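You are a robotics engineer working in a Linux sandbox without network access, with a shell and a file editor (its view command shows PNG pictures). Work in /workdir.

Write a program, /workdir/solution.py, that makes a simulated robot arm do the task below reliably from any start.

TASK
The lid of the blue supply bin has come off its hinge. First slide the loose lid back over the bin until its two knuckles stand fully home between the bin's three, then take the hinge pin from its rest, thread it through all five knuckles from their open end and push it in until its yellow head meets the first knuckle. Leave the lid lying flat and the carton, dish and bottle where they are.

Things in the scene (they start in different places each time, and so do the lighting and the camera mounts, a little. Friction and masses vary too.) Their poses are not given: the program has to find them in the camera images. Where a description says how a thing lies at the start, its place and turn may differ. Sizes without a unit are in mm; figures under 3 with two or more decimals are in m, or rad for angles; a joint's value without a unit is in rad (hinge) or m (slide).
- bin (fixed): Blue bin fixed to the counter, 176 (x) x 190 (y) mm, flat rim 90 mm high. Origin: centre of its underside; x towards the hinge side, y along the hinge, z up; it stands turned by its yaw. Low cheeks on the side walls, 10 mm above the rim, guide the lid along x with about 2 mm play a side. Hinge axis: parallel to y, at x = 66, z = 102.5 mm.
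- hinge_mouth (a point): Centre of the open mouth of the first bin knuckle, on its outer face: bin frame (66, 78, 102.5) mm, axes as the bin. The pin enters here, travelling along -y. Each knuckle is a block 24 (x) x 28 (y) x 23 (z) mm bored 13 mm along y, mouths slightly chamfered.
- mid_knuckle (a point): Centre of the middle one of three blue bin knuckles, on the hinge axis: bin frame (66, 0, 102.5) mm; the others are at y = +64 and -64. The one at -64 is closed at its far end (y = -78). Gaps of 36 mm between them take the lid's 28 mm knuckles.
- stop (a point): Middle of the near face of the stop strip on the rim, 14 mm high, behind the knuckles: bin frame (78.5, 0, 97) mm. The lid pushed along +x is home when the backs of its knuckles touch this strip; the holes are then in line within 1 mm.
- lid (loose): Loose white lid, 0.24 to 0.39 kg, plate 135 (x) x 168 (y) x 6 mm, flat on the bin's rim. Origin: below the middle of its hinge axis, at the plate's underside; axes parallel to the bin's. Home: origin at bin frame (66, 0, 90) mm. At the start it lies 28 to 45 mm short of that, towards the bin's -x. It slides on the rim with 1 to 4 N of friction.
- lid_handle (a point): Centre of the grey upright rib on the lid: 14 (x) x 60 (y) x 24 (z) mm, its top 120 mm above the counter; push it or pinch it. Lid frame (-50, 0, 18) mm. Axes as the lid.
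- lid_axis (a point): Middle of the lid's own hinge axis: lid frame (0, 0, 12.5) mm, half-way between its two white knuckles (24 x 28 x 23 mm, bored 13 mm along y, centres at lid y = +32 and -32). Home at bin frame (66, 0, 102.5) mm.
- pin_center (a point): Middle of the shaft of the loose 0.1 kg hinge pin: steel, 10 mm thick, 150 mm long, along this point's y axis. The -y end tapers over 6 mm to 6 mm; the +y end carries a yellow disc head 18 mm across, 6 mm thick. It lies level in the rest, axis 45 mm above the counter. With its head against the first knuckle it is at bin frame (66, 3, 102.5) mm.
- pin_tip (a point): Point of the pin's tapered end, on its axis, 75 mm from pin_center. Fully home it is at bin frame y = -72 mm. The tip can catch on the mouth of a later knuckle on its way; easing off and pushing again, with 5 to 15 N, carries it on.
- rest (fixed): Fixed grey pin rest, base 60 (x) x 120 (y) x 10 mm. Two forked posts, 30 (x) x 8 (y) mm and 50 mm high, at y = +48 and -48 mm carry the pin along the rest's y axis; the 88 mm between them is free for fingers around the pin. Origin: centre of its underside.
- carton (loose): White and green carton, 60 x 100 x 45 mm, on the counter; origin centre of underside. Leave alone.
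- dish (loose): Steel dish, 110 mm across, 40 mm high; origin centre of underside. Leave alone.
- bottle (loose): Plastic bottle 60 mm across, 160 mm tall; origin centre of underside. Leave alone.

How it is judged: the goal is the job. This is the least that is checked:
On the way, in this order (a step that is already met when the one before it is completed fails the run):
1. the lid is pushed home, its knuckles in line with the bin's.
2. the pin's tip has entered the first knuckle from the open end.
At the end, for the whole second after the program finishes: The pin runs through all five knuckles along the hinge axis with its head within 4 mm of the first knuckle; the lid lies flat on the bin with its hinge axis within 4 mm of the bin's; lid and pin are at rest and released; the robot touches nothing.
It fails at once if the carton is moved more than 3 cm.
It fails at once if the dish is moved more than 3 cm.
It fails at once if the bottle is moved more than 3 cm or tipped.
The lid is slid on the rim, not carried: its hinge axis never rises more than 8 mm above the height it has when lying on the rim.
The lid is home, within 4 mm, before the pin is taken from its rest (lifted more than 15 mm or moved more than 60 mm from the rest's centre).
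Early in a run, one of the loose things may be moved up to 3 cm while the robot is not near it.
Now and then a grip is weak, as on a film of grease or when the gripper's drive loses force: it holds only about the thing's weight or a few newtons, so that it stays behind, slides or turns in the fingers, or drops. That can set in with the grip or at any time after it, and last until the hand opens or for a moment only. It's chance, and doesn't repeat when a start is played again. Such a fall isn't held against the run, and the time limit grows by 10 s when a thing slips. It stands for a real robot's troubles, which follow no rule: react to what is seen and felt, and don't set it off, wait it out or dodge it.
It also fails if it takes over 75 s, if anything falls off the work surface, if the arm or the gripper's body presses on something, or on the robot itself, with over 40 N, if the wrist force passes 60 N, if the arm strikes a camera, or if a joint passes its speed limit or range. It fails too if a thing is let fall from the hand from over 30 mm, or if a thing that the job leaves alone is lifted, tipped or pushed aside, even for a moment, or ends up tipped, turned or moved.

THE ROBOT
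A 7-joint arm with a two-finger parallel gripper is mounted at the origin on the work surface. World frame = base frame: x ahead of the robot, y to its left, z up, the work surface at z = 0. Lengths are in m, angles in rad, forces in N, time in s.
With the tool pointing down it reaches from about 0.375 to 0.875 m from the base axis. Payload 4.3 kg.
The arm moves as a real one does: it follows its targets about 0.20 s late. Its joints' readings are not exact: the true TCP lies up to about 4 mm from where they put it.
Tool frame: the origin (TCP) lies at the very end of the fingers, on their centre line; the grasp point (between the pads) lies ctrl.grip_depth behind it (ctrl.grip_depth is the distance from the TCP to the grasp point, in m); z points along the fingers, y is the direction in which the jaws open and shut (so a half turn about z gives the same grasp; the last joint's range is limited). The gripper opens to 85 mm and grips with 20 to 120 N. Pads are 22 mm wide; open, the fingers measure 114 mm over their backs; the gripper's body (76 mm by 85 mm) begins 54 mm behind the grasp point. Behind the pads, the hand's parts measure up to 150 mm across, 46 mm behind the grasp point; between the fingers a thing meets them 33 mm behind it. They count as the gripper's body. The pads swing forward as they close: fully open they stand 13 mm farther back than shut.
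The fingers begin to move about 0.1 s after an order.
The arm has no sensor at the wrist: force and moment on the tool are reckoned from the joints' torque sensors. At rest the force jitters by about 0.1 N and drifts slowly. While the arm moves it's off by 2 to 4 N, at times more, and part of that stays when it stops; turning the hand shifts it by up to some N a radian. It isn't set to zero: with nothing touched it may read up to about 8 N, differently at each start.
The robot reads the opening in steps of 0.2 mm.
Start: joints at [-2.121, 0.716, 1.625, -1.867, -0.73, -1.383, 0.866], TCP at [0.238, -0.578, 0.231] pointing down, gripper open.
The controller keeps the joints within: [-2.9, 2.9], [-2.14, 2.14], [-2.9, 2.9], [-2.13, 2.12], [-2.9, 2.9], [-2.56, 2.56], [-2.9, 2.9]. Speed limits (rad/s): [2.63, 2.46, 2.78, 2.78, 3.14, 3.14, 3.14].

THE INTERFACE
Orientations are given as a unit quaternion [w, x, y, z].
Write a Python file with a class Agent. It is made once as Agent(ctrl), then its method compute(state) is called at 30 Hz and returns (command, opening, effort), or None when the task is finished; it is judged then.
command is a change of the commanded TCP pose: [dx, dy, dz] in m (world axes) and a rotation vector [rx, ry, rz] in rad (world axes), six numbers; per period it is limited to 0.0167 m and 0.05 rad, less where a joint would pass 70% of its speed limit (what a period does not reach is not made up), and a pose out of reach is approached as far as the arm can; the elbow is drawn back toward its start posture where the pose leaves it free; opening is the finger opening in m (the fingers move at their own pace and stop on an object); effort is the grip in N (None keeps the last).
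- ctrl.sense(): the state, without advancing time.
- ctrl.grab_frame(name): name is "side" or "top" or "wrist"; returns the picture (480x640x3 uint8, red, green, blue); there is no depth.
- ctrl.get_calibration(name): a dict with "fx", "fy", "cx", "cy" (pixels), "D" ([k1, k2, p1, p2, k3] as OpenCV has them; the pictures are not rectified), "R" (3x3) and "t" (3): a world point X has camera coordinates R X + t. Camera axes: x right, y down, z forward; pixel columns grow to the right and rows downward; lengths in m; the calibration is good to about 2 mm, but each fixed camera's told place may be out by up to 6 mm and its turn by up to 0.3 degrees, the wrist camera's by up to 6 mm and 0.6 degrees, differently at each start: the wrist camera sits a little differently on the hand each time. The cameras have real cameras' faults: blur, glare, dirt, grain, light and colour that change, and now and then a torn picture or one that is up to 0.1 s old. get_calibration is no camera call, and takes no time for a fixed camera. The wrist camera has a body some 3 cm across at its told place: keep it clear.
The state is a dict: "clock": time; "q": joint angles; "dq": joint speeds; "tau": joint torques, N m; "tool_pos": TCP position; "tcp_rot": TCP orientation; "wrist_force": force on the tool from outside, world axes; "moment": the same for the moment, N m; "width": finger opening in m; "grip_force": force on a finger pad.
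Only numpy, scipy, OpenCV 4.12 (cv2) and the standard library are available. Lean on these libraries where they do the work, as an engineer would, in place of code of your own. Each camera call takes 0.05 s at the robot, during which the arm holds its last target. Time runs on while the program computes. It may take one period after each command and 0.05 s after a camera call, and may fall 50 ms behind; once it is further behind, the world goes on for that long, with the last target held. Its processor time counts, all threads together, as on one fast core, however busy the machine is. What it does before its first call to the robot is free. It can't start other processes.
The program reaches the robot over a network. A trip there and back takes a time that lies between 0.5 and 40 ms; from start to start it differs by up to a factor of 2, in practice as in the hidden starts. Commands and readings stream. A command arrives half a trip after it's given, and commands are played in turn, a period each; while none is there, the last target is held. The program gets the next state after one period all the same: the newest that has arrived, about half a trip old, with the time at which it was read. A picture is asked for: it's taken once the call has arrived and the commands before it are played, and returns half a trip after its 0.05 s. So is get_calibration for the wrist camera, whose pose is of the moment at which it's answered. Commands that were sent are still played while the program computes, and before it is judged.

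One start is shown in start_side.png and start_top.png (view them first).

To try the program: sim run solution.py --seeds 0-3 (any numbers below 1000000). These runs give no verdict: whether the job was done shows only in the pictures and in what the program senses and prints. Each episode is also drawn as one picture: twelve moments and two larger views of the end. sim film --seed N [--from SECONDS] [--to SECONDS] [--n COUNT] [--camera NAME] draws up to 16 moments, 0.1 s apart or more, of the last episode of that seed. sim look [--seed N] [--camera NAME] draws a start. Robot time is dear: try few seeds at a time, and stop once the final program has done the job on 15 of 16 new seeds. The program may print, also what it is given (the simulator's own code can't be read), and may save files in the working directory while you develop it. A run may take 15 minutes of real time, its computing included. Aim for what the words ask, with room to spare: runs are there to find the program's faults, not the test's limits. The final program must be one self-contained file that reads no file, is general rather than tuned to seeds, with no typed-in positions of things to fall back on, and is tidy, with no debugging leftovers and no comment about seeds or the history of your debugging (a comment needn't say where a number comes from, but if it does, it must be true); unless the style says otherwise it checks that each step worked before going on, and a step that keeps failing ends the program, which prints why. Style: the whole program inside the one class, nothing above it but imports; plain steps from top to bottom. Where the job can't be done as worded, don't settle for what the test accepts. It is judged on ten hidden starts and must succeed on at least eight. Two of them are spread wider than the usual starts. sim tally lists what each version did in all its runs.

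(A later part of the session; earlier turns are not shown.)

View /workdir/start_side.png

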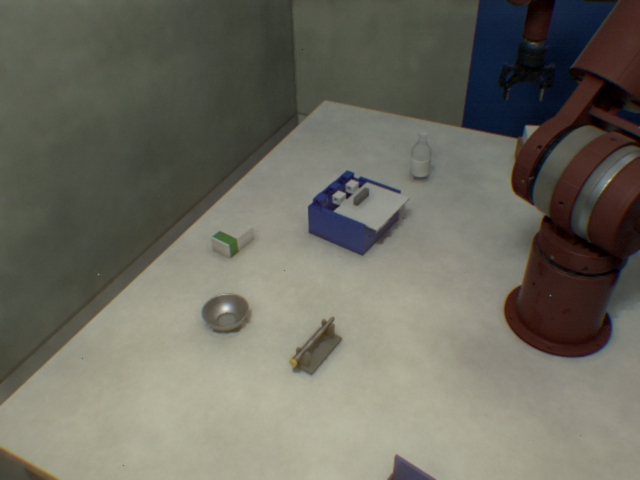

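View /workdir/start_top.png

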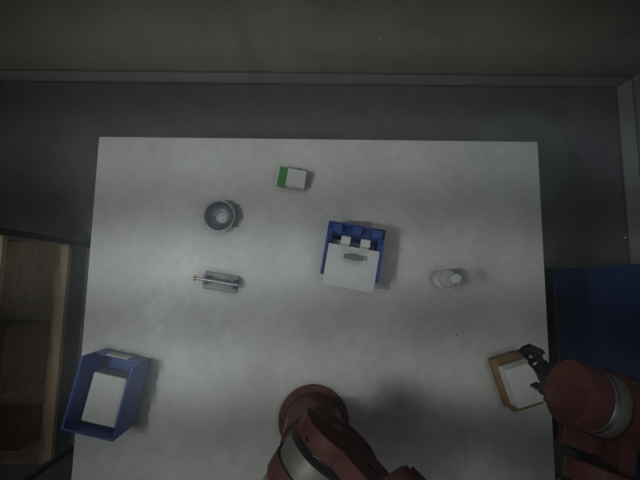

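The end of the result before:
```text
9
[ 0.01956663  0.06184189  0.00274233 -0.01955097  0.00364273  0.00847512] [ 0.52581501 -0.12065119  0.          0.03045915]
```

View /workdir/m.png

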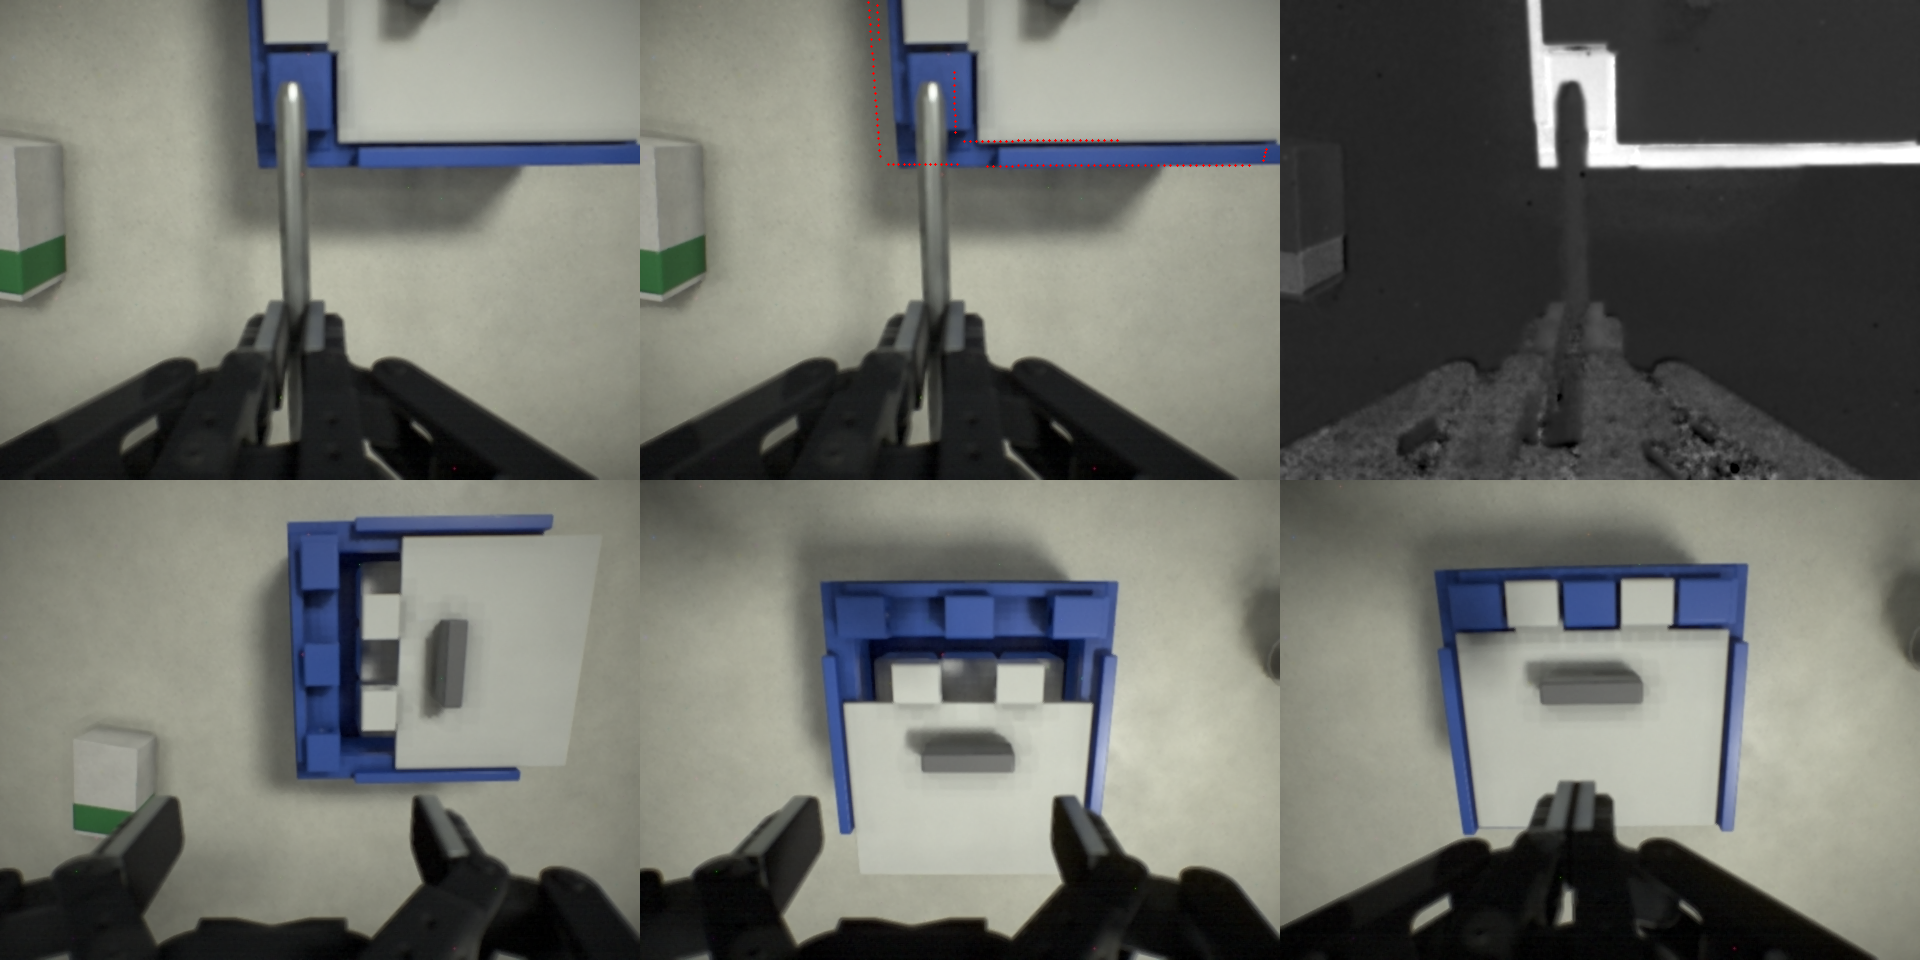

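```bash
cd /workdir; cat > off6.py <<'E'
import glob,cv2,numpy as np,sys
from ld import load
np.set_printoptions(precision=1,suppress=True,linewidth=250)
src=open('solution.py').read().replace("            self.mount, self.bin = values[:6], values[6:10]\n","            self.mount, self.bin = values[:6], values[6:10]; V and print('   ',reach,fit.nfev,len(fit.fun),round(np.median(abs(fit.fun)),2),values*1e3)\n")
g={'V':len(sys.argv)>1};exec(src,g)
T=[]
for f in (sys.argv[1:] or sorted(glob.glob('d/r_*'))[-26:]):
    fr,log=load(f);sv=[x for x in fr if x[0]=='survey_bin']
    if len(sv)<3: continue
    a=g['Agent'](None);it=iter(sv);a.look=lambda n:(lambda x:dict(x[3],image=x[2].astype('f4')))(next(it));a.bin=sv[0][6]
    def run(g):
        try:
            while 1: next(g)
        except StopIteration as e: return e.value
    v1=run(a.survey_bin(True));v2=run(a.survey_bin(True,[v1]))
    if g['V']:
      for v in (v1,v2):
        ol,p,_=a.edge_model();im=cv2.resize(v['image'][:340,150:620,::-1].astype('u1'),None,fx=2,fy=2)
        for u in a.project(v,a.place_edges(p,ol,a.bin,v['lid'])): cv2.circle(im,(int((u[0]-150)*2+1),int(u[1]*2+1)),1,(0,0,255),-1)
        T.append(im)
      cv2.imwrite('m.png',np.hstack(T))
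    v3=run(a.survey_bin(False));o=[]
    h=[x for x in fr if x[0] in('sight_tip_and_hinge','check_hinge')]
    if h:
        it=iter(h[:1]*3);a.state=h[0][4];b=a.bin.copy();r=run(a.sight_tip_and_hinge());o=['tip',np.array(r)*1e3 if r else r,'dbin',(a.bin-b)*1e3]
    print(f[-8:-4],'mount',a.mount*1e3,'lid',v1['lid']*1e3,v2['lid']*1e3,v3['lid']*1e3,*o)
E
python3 off6.py 6063
```

View /workdir/m.png

```text
    24 10 133 0.2 [  -4.     6.8    0.9   -0.1   -0.1    0.   526.4 -120.     0.    48.6    0.     0.     0. ]
    14 3 133 0.23 [  -4.2    6.9    0.9   -0.1   -0.    -0.1  526.4 -120.1    0.    48.3    0.     0.     0. ]
    7 3 133 0.25 [  -3.9    7.     1.    -0.1   -0.    -0.2  526.4 -119.9    0.    48.3    0.     0.     0. ]
    5 8 193 0.21 [  -7.1   14.2    1.9   -0.2   -0.2    0.4  528.6 -120.8    0.    46.4  -38.8   -0.8    0.5]
    2.5 9 165 0.18 [  -5.     7.7    1.2   -0.2    0.3   -1.4  527.1 -120.3    0.    47.4  -40.3    0.8    0.4]
    24 19 278 0.23 [  22.    61.3    2.5  -19.2    4.3    9.2  524.2 -119.     0.    28.1  -40.3    0.8    0.4    0.     0.     0. ]
    14 3 281 0.24 [  22.8   61.4    2.5  -19.2    4.6    9.2  524.2 -119.     0.    28.2  -40.3    0.8    0.4    0.     0.     0. ]
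    7 5 267 0.22 [  16.4   60.8    2.5  -19.3    2.4    9.5  523.9 -119.     0.    29.4  -40.3    0.8    0.4    0.     0.     0. ]
    5 9 385 0.38 [   7.7   89.8    3.9  -27.7    0.7    8.9  524.2 -118.7    0.    21.4  -41.8   -0.2    2.7  -40.5    1.6   26.4]
    2.5 13 336 0.24 [  19.6   61.8    2.7  -19.6    3.6    8.5  524.5 -119.1    0.    28.9  -42.8    1.4    6.6  -41.5    0.1   11.7]
    24 9 159 0.52 [  19.6   61.8    2.7  -19.6    3.6    8.5  525.3 -121.2    0.    27.8    0.     0.     0. ]
    14 3 159 0.52 [  19.6   61.8    2.7  -19.6    3.6    8.5  525.3 -121.2    0.    27.3    0.     0.     0. ]
    7 4 141 0.32 [  19.6   61.8    2.7  -19.6    3.6    8.5  525.2 -120.9    0.    29.4    0.     0.     0. ]
    5 6 190 0.29 [  19.6   61.8    2.7  -19.6    3.6    8.5  525.3 -120.9    0.    29.7   -0.     1.1    4.6]
    2.5 8 208 0.53 [  19.6   61.8    2.7  -19.6    3.6    8.5  525.8 -120.7    0.    30.5   -0.8   -0.5   -0.4]
    12 15 63 0.69 [  19.6   61.8    2.7  -19.6    3.6    8.5  522.8 -120.3    0.    41.7    0.     0.     0. ]
    6 10 88 0.42 [  19.6   61.8    2.7  -19.6    3.6    8.5  525.8 -120.2    0.    44.    -0.    -0.1  -12.7]
    3 8 85 0.34 [  19.6   61.8    2.7  -19.6    3.6    8.5  525.8 -119.9    0.    41.    -0.    -1.    -7.3]
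    12 15 63 0.69 [  19.6   61.8    2.7  -19.6    3.6    8.5  522.8 -120.3    0.    41.7    0.     0.     0. ]
    6 10 88 0.42 [  19.6   61.8    2.7  -19.6    3.6    8.5  525.8 -120.2    0.    44.    -0.    -0.1  -12.7]
    3 8 85 0.34 [  19.6   61.8    2.7  -19.6    3.6    8.5  525.8 -119.9    0.    41.    -0.    -1.    -7.3]
    12 15 63 0.69 [  19.6   61.8    2.7  -19.6    3.6    8.5  522.8 -120.3    0.    41.7    0.     0.     0. ]
    6 10 88 0.42 [  19.6   61.8    2.7  -19.6    3.6    8.5  525.8 -120.2    0.    44.    -0.    -0.1  -12.7]
    3 8 85 0.34 [  19.6   61.8    2.7  -19.6    3.6    8.5  525.8 -119.9    0.    41.    -0.    -1.    -7.3]
 mount [ 19.6  61.8   2.7 -19.6   3.6   8.5] lid [-42.8   1.4   6.6] [-41.5   0.1  11.7] [-0.8 -0.5 -0.4] tip [61.6  0. ] dbin [0. 0. 0. 0.]
```

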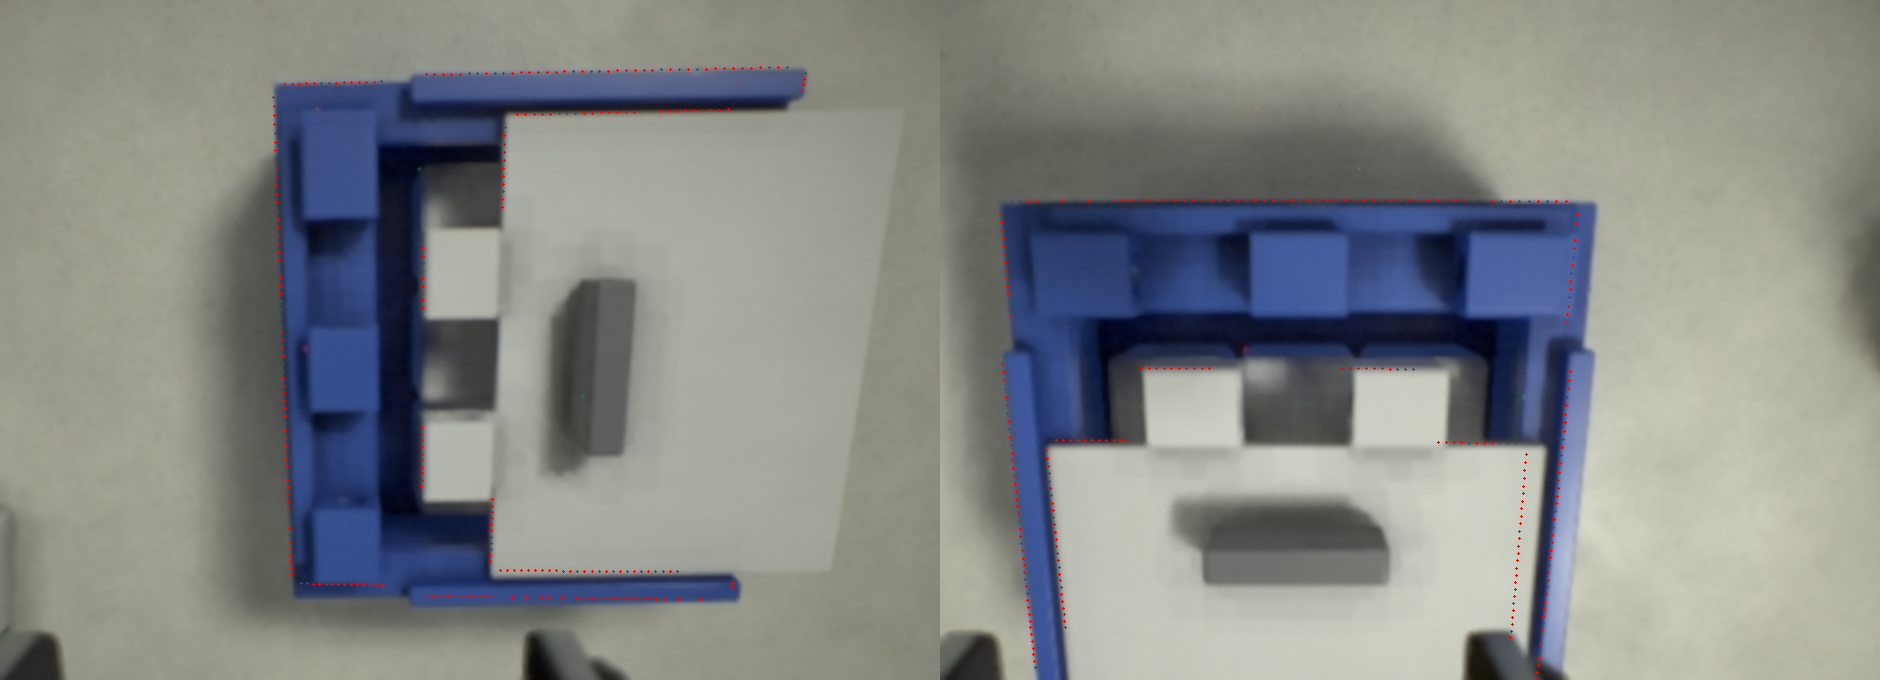

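```bash
cd /workdir; python3 - <<'E'
s=open('solution.py').read()
def rep(a,b):
    global s
    assert s.count(a)==1,(s.count(a),a)
    s=s.replace(a,b)
def between(a,b,new):
    global s
    i=s.index(a);j=s.index(b,i);s=s[:i]+new+s[j:]
rep('''"R": np.array(told["R"]), "t": np.array(told["t"])}''','''"R": np.array(told["R"]), "t": np.array(told["t"]),
                "tcp": np.array(self.state["tool_pos"]), "lid": np.zeros(3), "twist": 0.0}''')
between("    def place_edges(","    def match_edges(",'''    def edge_pixels(self, view, points, on_lid, mount, bin_pose, lid, twist):
        """Pixels of edge points. `lid` is the lid's x, y and yaw relative to home; `twist` is the
        hand's turn about its own axis that the joint readings miss in this view."""
        def turned(vectors, angle):
            return vectors @ cv2.Rodrigues(angle * self.UP)[0].T

        seated = turned(points, lid[2]) + [self.HINGE_X + lid[0], lid[1], self.RIM_Z]
        places = turned(np.where(on_lid[:, None], seated, points), bin_pose[3]) + bin_pose[:3]
        return self.project(view, view["tcp"] + turned(places - view["tcp"], -twist), mount)

''')
rep("def match_edges(self, view, lid, reach):","def match_edges(self, view, reach):")
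between("        here, beside, ahead = (","        normal = (ahead",'''        estimate = self.mount, self.bin, view["lid"], view["twist"]
        here, beside, ahead = (self.edge_pixels(view, points + 0.001 * step, on_lid, *estimate)
                               for step in (0, away, np.cross(away, self.UP)))
''')
between("    def fit_bin(","    @staticmethod\n    def turning_point",'''    def fit_bin(self, views, reaches, calibrate):
        """Adjusts the bin's pose and each view's lid pose to the edges in the views; with
        `calibrate` also the camera's mount and each view's twist. True if the edges fit."""
        before = self.mount, self.bin
        start = np.concatenate([self.mount, self.bin] + [np.r_[v["lid"], v["twist"]] for v in views])
        spread = np.r_[np.repeat([0.005, 0.004], 3) * calibrate, 0.02, 0.02, 0, 0.03,
                       np.tile([0.003, 0.002, 0.01, 0.01 * calibrate], len(views))]
        expected = start.copy()
        if calibrate:
            expected[:6] = expected[13::4] = 0
        change = (start - expected) / np.maximum(spread, 1e-9)

        def errors(change):
            values = expected + change * spread
            for view, own, match in zip(views, values[10:].reshape(-1, 4), matches):
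                points, on_lid, found, normal, _ = match
                pixels = self.edge_pixels(view, points, on_lid, values[:6], values[6:10], own[:3], own[3])
                yield np.sum((pixels - found) * normal, 1)

        def misfit(change):     # stray edge points are played down, the priors are not
            error = np.concatenate(list(errors(change)))
            return np.r_[error / (1 + (error / 0.7) ** 2) ** 0.25, change]

        for reach in reaches:
            matches = [self.match_edges(view, reach) for view in views]
            change = least_squares(misfit, change, method="lm", x_scale=1.0, ftol=1e-4).x
            values = expected + change * spread
            self.mount, self.bin = values[:6], values[6:10]
            for view, own in zip(views, values[10:].reshape(-1, 4)):
                view["lid"], view["twist"] = own[:3], own[3]
        shares = [np.sum(np.abs(e) < 1.5) / max(1, m[-1]) for e, m in zip(errors(change), matches)]
        if min(shares) < 0.6 or np.abs(change[:6]).max() > 4:
            self.mount, self.bin = before
            return False
        return True

''')
rep('''        spread = np.r_[np.repeat([0.005, 0.004], 3) * calibrate, 0.02, 0.02, 0, 0.05]
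''','')
rep('''            view["lid"] = np.zeros(3)
            if self.fit_bin([*earlier, view], spread, (24, 14, 7)):''','''            if self.fit_bin([*earlier, view], (24, 14, 7), calibrate):''')
rep("self.fit_bin([*earlier, view], spread, (5, 2.5))","self.fit_bin([*earlier, view], (5, 2.5), calibrate)")
rep('''            view["lid"] = np.zeros(3)
            if self.fit_bin([view], [0] * 6 + [0.003, 0.003, 0, 0.001], (12, 6, 3)):''','''            if self.fit_bin([view], (16, 6, 3), calibrate=False):''')
rep('''        if np.diff(blue_at(ahead + np.array([-0.003, 0.003]), 0))[0] < 0.08:
''','''        step = blue_at(ahead + np.array([-0.003, 0.003]), 0)
        if step[1] - step[0] < 0.08 or abs(ahead - self.HOLD_FROM_TIP) > 0.012:
''')
rep('''        if tip is None:
            return None
        ahead, aside = tip
''','''        if tip is None and self.head_shift(unseen=np.inf)[1] > 0.008:
            return None
        ahead, aside = tip or (self.HOLD_FROM_TIP, 0.0)
''')
between("            eye, seen, heading = second\n","        raise RuntimeError(\"the pin cannot be made",'''            eye, seen, heading = second
            head = eye + (seen - eye) * ((first[0] - eye) @ normals[0]) / ((seen - eye) @ normals[0])
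            axis = np.cross(*normals)
            axis *= np.sign(axis @ self.direction(heading, 0)) / np.linalg.norm(axis)
            pitch = np.arcsin(axis[2])
            if abs(pitch) > 1.0 or not -0.02 < head[2] < 0.15:
                continue

            # That height is only good to a centimetre or so; what the pin lies on settles it.
            rise = self.HEAD_TO_TIP * axis[2]
            lower_end = head[2] + min(rise, 0)
            if 0.03 < lower_end < 0.075 and abs(pitch) < 0.09:
                height, pitch = self.REST_Z, 0.0
            else:
                floor = self.LID_TOP_Z if lower_end > 0.075 else 0.0
                if abs(pitch - self.LYING_PITCH) < 0.05:
                    pitch = self.LYING_PITCH
                height = floor + max(self.HEAD_RADIUS, self.SHAFT_RADIUS - self.HEAD_TO_TIP * np.sin(pitch))
            heads = [self.on_level(e, h, height) for e, h, _ in (first, second)]
            return np.mean(heads, axis=0), np.arctan2(axis[1], axis[0]), pitch
''')
rep("    HEAD_RADIUS, HEAD_THICKNESS, REST_Z = 0.009, 0.006, 0.045","    SHAFT_RADIUS, HEAD_RADIUS, HEAD_THICKNESS, REST_Z = 0.005, 0.009, 0.006, 0.045")
rep('''        in_rest = np.isclose(hold[2], self.REST_Z)
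''','''        in_rest = pitch == 0 and np.isclose(hold[2], self.REST_Z)
''')
between("        else:   # the pin lies on something","        self.opening, self.effort = 0.0, 60.0",'''        else:   # feel for what the pin lies on, and stay just above it
            yield from self.move(grip - np.r_[0.015 * down, 0, 0], duration=0.9)
            self.tare()
            yield from self.push(down, 0.015, speed=0.0045, limit=4)
            yield from self.wait(0.3)
        self.picked_at = self.pose.copy()

        # Close slowly and lightly; squeeze only if the shaft is squarely between the pads.
        self.tare()
        for opening in np.r_[np.linspace(0.017, 0.005, 14), [0.005] * 6]:
            self.opening = opening
            yield np.zeros(6)
            pressing = np.linalg.norm(self.force() - self.zero) > 20
            if pressing:
                break
        if pressing or self.state["width"] < 0.0075:
            self.opening = 0.024
            yield from self.wait(0.3)
            return False
''')
rep('''        yield from self.wait(0.35)
        self.depth = (self.state["tool_pos"] - hold) @ down
''','''        yield from self.wait(0.25)
        self.depth = max((self.state["tool_pos"] - hold) @ down, 0.005)
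''')
rep('''0.05) * self.UP)

    def carry_pin''','''0.05) * self.UP)
        return True

    def carry_pin''')
rep('''and lifts it."""''','''and lifts it. False if the fingers missed it."""''')
rep('''            yield from self.pick_pin(*pin)
''','''            if not (yield from self.pick_pin(*pin)):
                continue
''')
open('solution.py','w').write(s)
E
sed -i "s/dict(x\[3\],image=x\[2\].astype('f4'))/dict(x[3],image=x[2].astype('f4'),tcp=x[4]['tool_pos'],lid=np.zeros(3),twist=0.)/; s/^src=.*/src=open('solution.py').read().replace('        if min(shares)','        SH.append(float(round(min(shares),2)))\\\\n        if min(shares)')/; s/g={'V':len(sys.argv)>1}/g={'V':0,'SH':[]}/; s/,\*o)/,'tw',round(v2['twist']*1e3,1),*o,g['SH']);g['SH'].clear()/" off6.py; time python3 off6.py
```

```text
2548 mount [-1.8 -2.1 -0.4 -4.   2.1  0.8] lid [-40.3   0.3   0.6] [-40.3   0.6   1.2] [ 0.1 -1.1  1.1] tw -1.3 tip [89.5  1.4] dbin [1.5 0.7 0.  3.9] [1.0, 0.83, 1.0, 0.83, 1.0, 0.88, 0.66]
0888 mount [-1.5 -0.3 -0.1 -0.5  0.1 -1.3] lid [-42.9   0.2  -1.6] [-42.8   0.2   2.5] [ 0.4  0.5 -0.2] tw -0.1 tip [87.7  4. ] dbin [-1.1  1.2  0.   3.4] [1.0, 0.79, 0.99, 0.81, 1.0, 0.95, 0.8]
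6120 mount [-0.2  5.   1.6  0.1  3.6  3.3] lid [-34.9   0.8  -0. ] [-34.4   0.7   0.2] [ 0.4 -0.1  2.3] tw 0.2 tip [91.   2.3] dbin [-0.4  0.3  0.   2.7] [1.0, 0.84, 1.0, 0.84, 1.0, 0.96, 0.64]
7001 mount [-1.9 -0.4 -0.1 -0.4 -0.1 -1.3] lid [-43.    0.1  -1.7] [-42.9   0.1   0.4] [0.4 0.6 0.1] tw -0.2 tip [84.4  1.3] dbin [-1.8  0.7  0.   1.9] [1.0, 0.79, 0.97, 0.8, 1.0, 0.95, 0.96]
7402 mount [-1.8 -2.1 -0.4 -4.   2.1  0.8] lid [-40.3   0.3   0.6] [-40.3   0.5   1.1] [ 0.  -0.9  1.6] tw -1.0 tip [85.   0.1] dbin [0.7 0.6 0.  3.3] [1.0, 0.83, 1.0, 0.83, 1.0, 0.87, 0.72]
2810 mount [-0.1  4.9  1.6  0.1  3.7  3.3] lid [-34.9   0.8  -0.1] [-35.    0.8   0.9] [ 0.3 -0.2  2.6] tw 0.2 tip [85.   0.9] dbin [-1.2  0.5  0.   0.6] [1.0, 0.84, 1.0, 0.84, 1.0, 0.96, 0.95]
9295 mount [-1.   2.8  0.9 -2.1 -2.6  6.1] lid [-35.1   0.    1. ] [-34.4  -0.2   1.2] [-0.3  0.2  4.6] tw -0.5 tip [85.3  2. ] dbin [-1.6  1.7  0.   6.1] [1.0, 0.94, 1.0, 0.86, 0.99, 0.83, 0.96]
4877 mount [-0.4 -2.1 -0.7  2.9  1.4 -3.9] lid [-28.2   0.5   0.7] [-28.4   0.3   0.1] [-0.1  2.4  1.3] tw 0.9 tip [83.5  0. ] dbin [ 0.2  0.1  0.  -0.5] [1.0, 0.96, 1.0, 0.94, 1.0, 1.0, 0.7]
5572 mount [ 3.1 -4.  -1.4  4.8 -3.4  1.2] lid [-44.4  -0.2  -0.3] [-44.5   0.1  -1.1] [ 0.1  0.  -2.2] tw 0.7 tip [85. -2.] dbin [-0.  -1.2  0.  -0.1] [1.0, 0.9, 1.0, 0.89, 1.0, 0.99, 0.96]
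7435 mount [-2.8  1.1  0.4 -2.1  0.2  0.3] lid [-39.6   1.3   0.3] [-37.3   1.    1.6] [0.1 0.6 4.5] tw -0.2 tip [85.3  0.1] dbin [ 0.5 -0.1  0.   2.2] [1.0, 0.89, 1.0, 0.89, 1.0, 0.95, 0.96]
8696 mount [-0.4  0.5  0.2  0.4  2.  -1. ] lid [-30.1  -0.1   1.2] [-29.3  -0.4  -2. ] [-0.  -0.7 -3.5] tw 1.0 tip [83.2 -1.5] dbin [ 0.8 -0.2  0.   1.9] [1.0, 0.88, 1.0, 0.81, 1.0, 1.0, 0.94]
2481 mount [ 3.5  1.4  0.3  4.   1.  -2.3] lid [-33.1   1.2  -1.3] [-33.4   1.   -0.8] [-0.2  0.3 -1.3] tw 1.1 tip [84.4  0.2] dbin [ 0.   0.1  0.  -0.7] [1.0, 0.86, 1.0, 0.86, 1.0, 0.89, 0.89]
0308 mount [-1.4 -3.5 -0.8 -3.2  1.8  3.8] lid [-36.6   0.   -0.8] [-36.9  -0.5  -0.7] [-0.1  1.1  1.5] tw 0.0 tip [83.5  0.5] dbin [0.9 0.6 0.  5.6] [1.0, 0.96, 1.0, 0.95, 1.0, 1.0, 0.9]
5936 mount [0.4 3.  1.  3.4 4.1 2.8] lid [-42.9   0.9  -0.1] [-43.2   0.7  -2.2] [-0.   1.2 -3.6] tw 1.0 tip [84.7 -1.4] dbin [ 1.2 -0.1  0.   1.1] [1.0, 0.9, 1.0, 0.91, 1.0, 1.0, 0.96]
0754 mount [ 2.4  5.1  1.4  1.3 -0.2 -1.5] lid [-44.2   1.3  -0.8] [-44.    1.   -0.1] [ 0.   0.4 -0.6] tw -0.4 tip [84.7  1.6] dbin [-1.3  2.4  0.   2.2] [1.0, 0.91, 1.0, 0.97, 1.0, 0.91, 0.96]
3339 mount [-1.7 -9.5 -2.7 -1.5  1.1 -3.4] lid [-34.7  -0.7   0.5] [-35.   -0.8  -0.5] [ 0.2 -0.7  1. ] tw -0.4 tip [84.7 -1.7] dbin [ 1.3 -0.8  0.   6. ] [1.0, 0.89, 1.0, 0.86, 1.0, 1.0, 0.89]
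0034 mount [ 0.3 -4.7 -1.5  3.9  3.2 -0.6] lid [-33.4   0.    0.9] [-32.7  -0.   -1.3] [-0.   1.2  0.5] tw 0.1 tip [82.9 -0.9] dbin [ 0.6 -0.2  0.   1.1] [1.0, 0.95, 1.0, 0.89, 1.0, 1.0, 0.96]
5436 mount [ 1.6 -7.  -2.1  2.9  0.4 -4.2] lid [-38.8  -0.5   0.8] [-38.7  -0.7  -1.1] [ 0.2 -0.6 -1.3] tw 0.6 tip [85.9 -1.4] dbin [ 0.3 -1.2  0.   0.9] [1.0, 0.85, 0.99, 0.86, 1.0, 1.0, 0.87]
9095 mount [ 1.7 -2.1 -0.7  2.3 -1.6 -5. ] lid [-41.4   0.1  -0.8] [-41.8   0.1  -0.4] [ 0.1 -0.3 -0.8] tw 0.7 tip [82.3 -2.1] dbin [ 0.7 -0.6  0.   0.4] [1.0, 0.93, 1.0, 0.92, 1.0, 0.97, 0.93]
9075 mount [-1.4  2.   0.6  0.8  4.4 -2.6] lid [-34.4  -0.9  -2.1] [-34.5  -1.   -0.1] [ 0.1 -0.8 -1.2] tw 1.0 tip [83.8 -0.4] dbin [-0.7 -0.2  0.   2.8] [0.99, 0.95, 0.99, 0.95, 1.0, 0.99, 0.83]
1564 mount [ 0.6  2.6  0.8  0.2  4.2 -1.5] lid [-28.6   0.6   3. ] [-29.1   0.1  -0.1] [ 0.  -0.7 -0.6] tw -0.7 tip [84.1  1.3] dbin [-0.9 -0.1  0.   2.6] [1.0, 0.91, 1.0, 0.88, 1.0, 0.98, 0.95]
8421 mount [ 4.5 -1.8 -0.4 -2.3  1.5  1.6] lid [-39.9   0.3  -0.2] [-40.    0.3  -0.6] [ 0.3 -0.3  1.6] tw -0.4 tip [82.6  0.4] dbin [-1.4  0.7  0.   3.5] [1.0, 0.91, 1.0, 0.9, 1.0, 0.99, 0.9]
6063 mount [-2.7  1.4  0.5 -3.  -4.   8.3] lid [-42.1   1.1  -2. ] [-42.6  -0.    2. ] [-1.  -0.2 -1.1] tw 0.1 tip [85.6  2.8] dbin [0.6 4.7 0.  2.3] [1.0, 0.82, 0.9, 0.68, 0.88, 0.76, 0.88]
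4499 mount [ 0.   4.1  1.3 -2.4  2.6  0.6] lid [-38.9   0.3  -0.3] [-39.    0.5   0.2] [ 0.2 -0.   1.3] tw -0.3 tip [82.   0.4] dbin [0.4 0.4 0.  4.7] [1.0, 0.84, 1.0, 0.84, 1.0, 1.0, 0.89]

real	0m13.528s
user	0m13.572s
sys	0m0.412s
```

```bash
cd /workdir; cat > off7.py <<'E'
import cv2,numpy as np,sys
from ld import load
from solution import Agent
np.set_printoptions(precision=1,suppress=True,linewidth=250)
fr,log=load('6063');sv=[x for x in fr if x[0]=='survey_bin'];T=[]
def run(g):
    try:
        while 1: next(g)
    except StopIteration as e: return e.value
mk=lambda x:dict(x[3],image=x[2].astype('f4'),tcp=x[4]['tool_pos'],lid=np.zeros(3),twist=0.)
for x in sv:
    a=Agent(None);a.look=lambda n:mk(x);a.bin=sv[0][6];a.blue_outline=lambda *k,**kk:None
    v=run(a.survey_bin(True));print(x[4]['clock'],a.mount*1e3,a.bin*1e3,v['lid']*1e3,v['twist']*1e3,'eye',(-v['R'].T@v['t'])*1e3,x[4]['tool_pos']*1e3,v['K'][0,0])
    t=x[4]['clock'];print([(l['tool_pos']*1e3).round(1).tolist() for l in log if t-.35<l['clock']<t+.3][::2])
    ol,p,_=a.edge_model();im=cv2.resize(v['image'][:370,130:600,::-1].astype('u1'),None,fx=1.4,fy=1.4)
    for u in a.edge_pixels(v,p,ol,a.mount,a.bin,v['lid'],v['twist']): cv2.circle(im,(int((u[0]-130)*1.4+.5),int(u[1]*1.4+.5)),0,(0,0,255),-1)
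    T.append(im)
cv2.imwrite('m.png',np.hstack(T))
E
python3 off7.py
```

View /workdir/m.png

```text
3.4667 [-1.7  1.6  0.4 -0.   0.5 -1.9] [ 525.4 -119.5    0.    49.2] [-40.1   0.8   0.4] -0.17506803771337187 eye [ 587.  -152.3  383.4] [597.6 -80.3 240. ] 392.68
[[597.7, -82.2, 241.2], [598.0, -80.8, 241.1], [598.0, -79.9, 240.8], [597.8, -80.1, 240.4], [597.7, -80.3, 240.2], [597.6, -80.3, 240.0]]
6.475 [-1.8  0.7  0.1  0.  -2.5  8.7] [ 524.5 -117.6    0.    47.9] [-42.6   0.1   2.7] -0.2544791432129551 eye [ 592.3 -118.   353.9] [ 521.2 -108.7  210.5] 392.68
[[520.8, -111.1, 210.5], [520.9, -110.1, 210.4], [521.0, -109.5, 210.3], [521.1, -109.0, 210.4], [521.2, -108.8, 210.4], [521.2, -108.7, 210.5]]
14.35 [-2.4 -1.  -0.3  0.   0.7 -2.3] [ 524.7 -124.1    0.    49.6] [-0.2  0.1 -5.4] -0.2394687215171861 eye [ 585.9 -130.6  343.6] [ 514.7 -119.8  200.3] 392.68
[[518.0, -119.4, 200.6], [517.1, -119.6, 200.5], [516.0, -119.7, 200.3], [515.1, -119.6, 200.2], [514.8, -119.7, 200.3], [514.7, -119.8, 200.3]]
```

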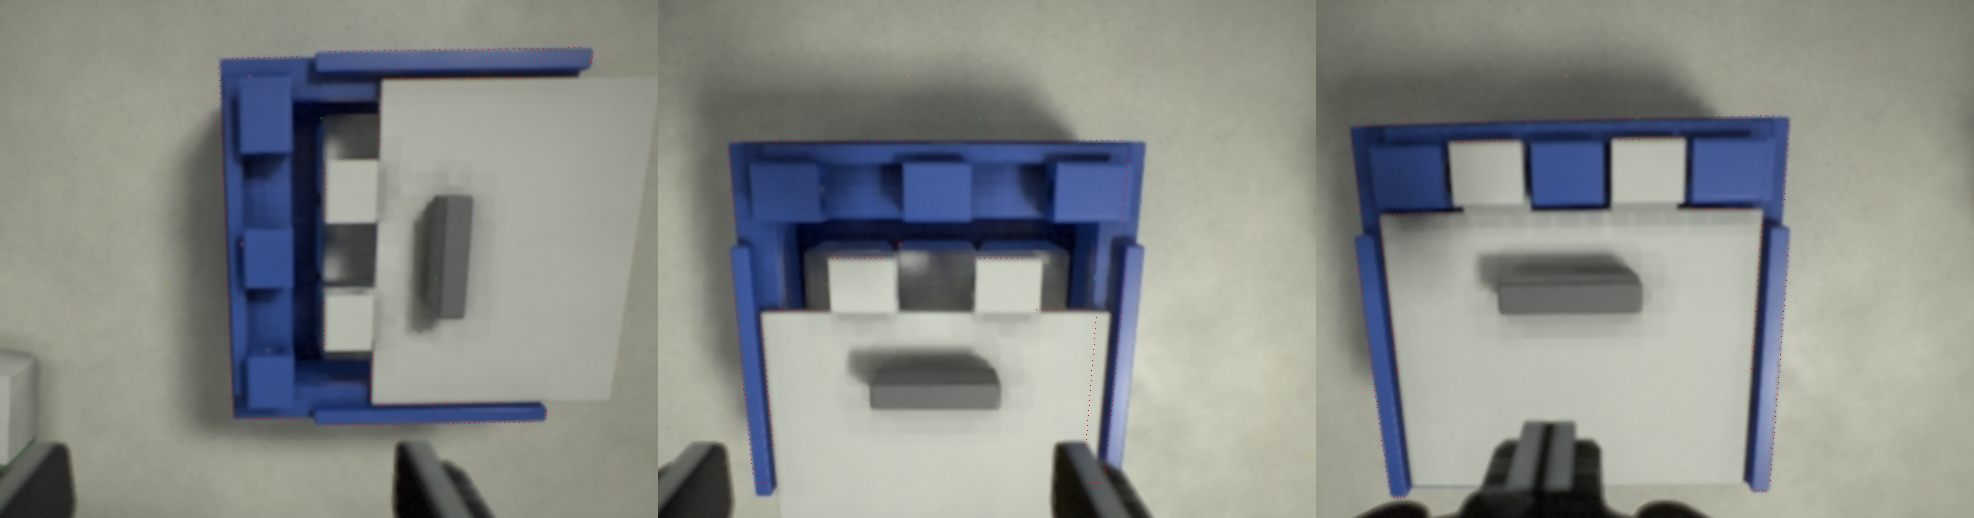

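```bash
cd /workdir; python3 - <<'E'
s=open('solution.py').read()
def rep(a,b):
    global s
    assert s.count(a)==1,(s.count(a),a)
    s=s.replace(a,b)
def between(a,b,new):
    global s
    i=s.index(a);j=s.index(b,i);s=s[:i]+new+s[j:]
rep('''"tcp": np.array(self.state["tool_pos"]), "lid": np.zeros(3), "twist": 0.0}''','''"lid": np.zeros(3)}''')
between("    def edge_pixels(","    def match_edges(",'''    def edge_pixels(self, view, points, on_lid, mount, bin_pose, lid):
        """Pixels of edge points; `lid` is the lid's x, y and yaw relative to home."""
        def turned(vectors, angle):
            return vectors @ cv2.Rodrigues(angle * self.UP)[0].T

        seated = turned(points, lid[2]) + [self.HINGE_X + lid[0], lid[1], self.RIM_Z]
        places = turned(np.where(on_lid[:, None], seated, points), bin_pose[3]) + bin_pose[:3]
        return self.project(view, places, mount)

''')
rep(''', view["lid"], view["twist"]
''',''', view["lid"]
''')
rep("also the camera's mount and each view's twist.","also the camera's mount.")
rep('''[np.r_[v["lid"], v["twist"]] for v in views]''','''[view["lid"] for view in views]''')
rep("0.01, 0.01 * calibrate]","0.01]")
rep("expected[:6] = expected[13::4] = 0","expected[:6] = 0")
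rep("for view, own, match in zip(views, values[10:].reshape(-1, 4), matches)","for view, lid, match in zip(views, values[10:].reshape(-1, 3), matches)")
rep("own[:3], own[3])\n","lid)\n")
rep('''            for view, own in zip(views, values[10:].reshape(-1, 4)):
                view["lid"], view["twist"] = own[:3], own[3]
''','''            for view, lid in zip(views, values[10:].reshape(-1, 3)):
                view["lid"] = lid
''')
rep('''        blue = self.blueness(view)
        light =''','''        # Capped, so that a step from deep blue to glare-paled blue is no edge.
        blue = self.blueness(view)
        blue = np.minimum(blue - np.median(blue[::4, ::4]), 0.17)
        light =''')
rep("(contrast > 0.08)","(contrast > 0.06)")
rep("min(shares) < 0.6 ","min(shares) < 0.65 ")
open('solution.py','w').write(s)
E
sed -i "s/'tw',round(v2\['twist'\]\*1e3,1),//" off6.py; time python3 off6.py
```

```text
2548 mount [-2.2 -3.2 -0.7 -3.7  1.9  0.8] lid [-40.2   0.3   0.1] [-40.3   0.5   2.3] [ 0.  -1.1 -0.1] tip [89.5  1.3] dbin [1.7 0.9 0.  2.9] [0.98, 0.86, 0.98, 0.85, 0.96, 0.89, 0.66]
0888 mount [-2.1 -0.6 -0.1 -0.4 -0.1 -1.3] lid [-42.9   0.3  -2.2] [-42.9   0.1   1.2] [0.4 0.6 0. ] tip [87.7  4. ] dbin [-1.   1.3  0.   3. ] [1.0, 0.86, 0.99, 0.87, 0.77, 0.97, 0.82]
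6120 mount [-0.3  4.8  1.5  0.1  3.6  3.3] lid [-35.    1.   -1.3] [-34.6   0.6  -2.2] [ 0.2 -0.3  0.1] tip [91.   2.3] dbin [0. 0. 0. 0.] [1.0, 0.97, 1.0, 0.88, 0.97, 1.0, 0.6, 0.6, 0.6]
7001 mount [-3.  -0.3 -0.  -0.5 -0.4 -1.4] lid [-43.    0.3  -2.3] [-42.9   0.2   1.7] [0.3 0.8 0.7] tip [84.1  1.3] dbin [-1.8  0.9  0.   1.6] [1.0, 0.86, 0.99, 0.87, 0.77, 0.97, 0.96]
7402 mount [-2.  -3.6 -0.8 -3.5  2.   0.7] lid [-40.2   0.3   0.3] [-40.3   0.5   1.4] [ 0.  -1.   0.5] tip [85.  -0.1] dbin [0.9 0.7 0.  3. ] [0.98, 0.86, 0.98, 0.85, 0.96, 0.89, 0.87]
2810 mount [-0.1  4.4  1.4  0.3  3.7  3.3] lid [-34.9   1.   -1.5] [-34.9   0.7   0.8] [ 0.2 -0.4 -0.2] tip [85.   0.7] dbin [-1.1  0.4  0.   1.1] [1.0, 0.97, 1.0, 0.97, 0.97, 1.0, 0.96]
9295 mount [-0.4  3.   0.9 -2.1 -2.4  6.1] lid [-35.2  -0.   -0.1] [-34.8  -0.2   1.9] [-0.3  0.8  4.2] tip [85.3  2. ] dbin [-1.6  1.9  0.   6.3] [1.0, 0.97, 1.0, 0.96, 0.67, 0.86, 0.96]
4877 mount [-0.5 -1.6 -0.6  2.8  1.3 -3.8] lid [-28.3   0.6   2. ] [-28.4   0.3  -0.2] [-0.1  2.4  1. ] tip [83.5  0. ] dbin [ 0.1  0.1  0.  -0.3] [1.0, 0.97, 1.0, 0.96, 1.0, 1.0, 0.87]
5572 mount [ 3.3 -4.3 -1.4  4.9 -3.4  1.2] lid [-44.4  -0.2  -1.1] [-44.5   0.1  -1.3] [ 0.   0.  -2.5] tip [85.  -2.1] dbin [-0.  -1.3  0.  -0.3] [1.0, 0.93, 1.0, 0.93, 1.0, 1.0, 0.97]
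7435 mount [-4.6  1.9  0.7 -2.4 -0.3  0.3] lid [-39.5   1.2  -0.5] [-38.6   0.8  -2.4] [0.1 0.5 4.2] tip [85.   0.3] dbin [0.4 0.1 0.  3.2] [1.0, 0.9, 1.0, 0.86, 0.82, 0.96, 0.96]
8696 mount [ 0.   2.4  0.7 -0.2  2.1 -1. ] lid [-30.3  -0.1  -0.5] [-30.8  -0.3  -0.5] [-0.  -0.8 -3.9] tip [83.5 -1.1] dbin [ 0.6 -0.3  0.   2.9] [1.0, 0.96, 1.0, 0.87, 0.99, 1.0, 0.95]
2481 mount [ 4.2  1.4  0.3  4.1  1.3 -2.3] lid [-33.2   1.3  -0.1] [-33.4   1.   -1. ] [-0.2  0.3 -2.2] tip [84.7  0.2] dbin [ 0.  -0.   0.  -1.3] [1.0, 0.96, 1.0, 0.96, 1.0, 0.96, 0.96]
0308 mount [-1.9 -3.4 -0.8 -3.3  1.7  3.8] lid [-36.6  -0.   -1.2] [-36.9  -0.5  -0.2] [-0.1  1.1  0.8] tip [83.5  0.5] dbin [0.8 0.8 0.  5.7] [1.0, 0.97, 1.0, 0.97, 0.98, 1.0, 0.9]
5936 mount [0.  3.1 1.  3.5 4.1 2.8] lid [-42.9   1.   -0.5] [-43.2   0.7  -1.9] [-0.   1.3 -2.5] tip [84.7 -1.4] dbin [ 1.2 -0.2  0.   1.1] [1.0, 0.97, 1.0, 0.97, 0.99, 1.0, 0.95]
0754 mount [ 3.3  4.6  1.3  1.5  0.1 -1.5] lid [-44.1   1.4  -1.1] [-44.    1.1   0.7] [0.1 0.6 0.2] tip [85.   1.5] dbin [-1.3  2.3  0.   2.1] [1.0, 0.97, 0.99, 0.97, 0.9, 0.95, 0.96]
3339 mount [-2.8 -4.4 -1.2 -3.1  0.9 -3.6] lid [-34.8  -0.5   2. ] [-34.9  -0.7   0.9] [ 0.2 -0.6  1.5] tip [84.7 -0.9] dbin [ 0.8 -0.7  0.   7.1] [1.0, 0.92, 1.0, 0.87, 0.99, 1.0, 0.89]
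0034 mount [ 1.  -5.2 -1.6  4.2  3.4 -0.6] lid [-33.4   0.1   0.7] [-32.6  -0.2  -6.1] [-0.   1.2  0.1] tip [83.2 -1. ] dbin [ 0.8 -0.4  0.   1.8] [1.0, 0.97, 0.99, 0.9, 0.96, 1.0, 0.96]
5436 mount [ 2.  -7.9 -2.4  3.2  0.6 -4.2] lid [-38.8  -0.5   0.8] [-39.1  -0.6   0.2] [ 0.2 -0.6 -0.1] tip [85.9 -1.5] dbin [ 0.4 -1.3  0.   1.3] [1.0, 0.97, 1.0, 0.97, 0.84, 1.0, 0.96]
9095 mount [ 2.6 -1.5 -0.5  2.2 -1.4 -4.9] lid [-41.4   0.1  -0.4] [-41.9   0.   -2.6] [ 0.1 -0.3 -2.3] tip [82.3 -1.9] dbin [ 0.6 -0.7  0.   0.5] [1.0, 0.97, 1.0, 0.97, 1.0, 1.0, 0.96]
9075 mount [-1.4  1.9  0.6  0.8  4.5 -2.6] lid [-34.4  -0.8  -1.1] [-34.5  -1.   -0.1] [ 0.1 -0.9 -0.9] tip [83.8 -0.4] dbin [-0.8 -0.3  0.   2.8] [0.99, 0.96, 0.99, 0.96, 0.99, 1.0, 0.87]
1564 mount [ 1.3  2.4  0.8  0.4  4.4 -1.4] lid [-28.6   0.6   1.1] [-29.1   0.1   0.4] [ 0.1 -0.7 -0.2] tip [84.1  1.1] dbin [-0.9 -0.3  0.   2.2] [1.0, 0.96, 1.0, 0.96, 0.99, 0.99, 0.95]
8421 mount [ 4.9 -1.6 -0.3 -2.4  1.7  1.6] lid [-39.9   0.3  -0.4] [-40.    0.3  -0. ] [ 0.3 -0.3  1.1] tip [82.6  0.6] dbin [-1.5  0.7  0.   4.1] [1.0, 0.97, 1.0, 0.96, 0.93, 1.0, 0.96]
6063 mount [-2.3  1.5  0.4  0.2  2.1 -1.4] lid [-40.3   0.9   0. ] [-40.3   0.7  -1.3] [-0.3  0.1 -5.4] tip [88.   0.5] dbin [0.1 2.1 0.  3.4] [1.0, 0.96, 1.0, 0.96, 0.99, 1.0, 0.96]
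4499 mount [ 0.7  4.6  1.4 -2.5  2.8  0.6] lid [-38.9   0.5  -0.3] [-39.    0.5   0.9] [ 0.2 -0.1  0.2] tip [82.   0.6] dbin [0.3 0.3 0.  4.5] [1.0, 0.96, 1.0, 0.95, 0.94, 1.0, 0.92]

real	0m12.144s
user	0m12.396s
sys	0m0.368s
```

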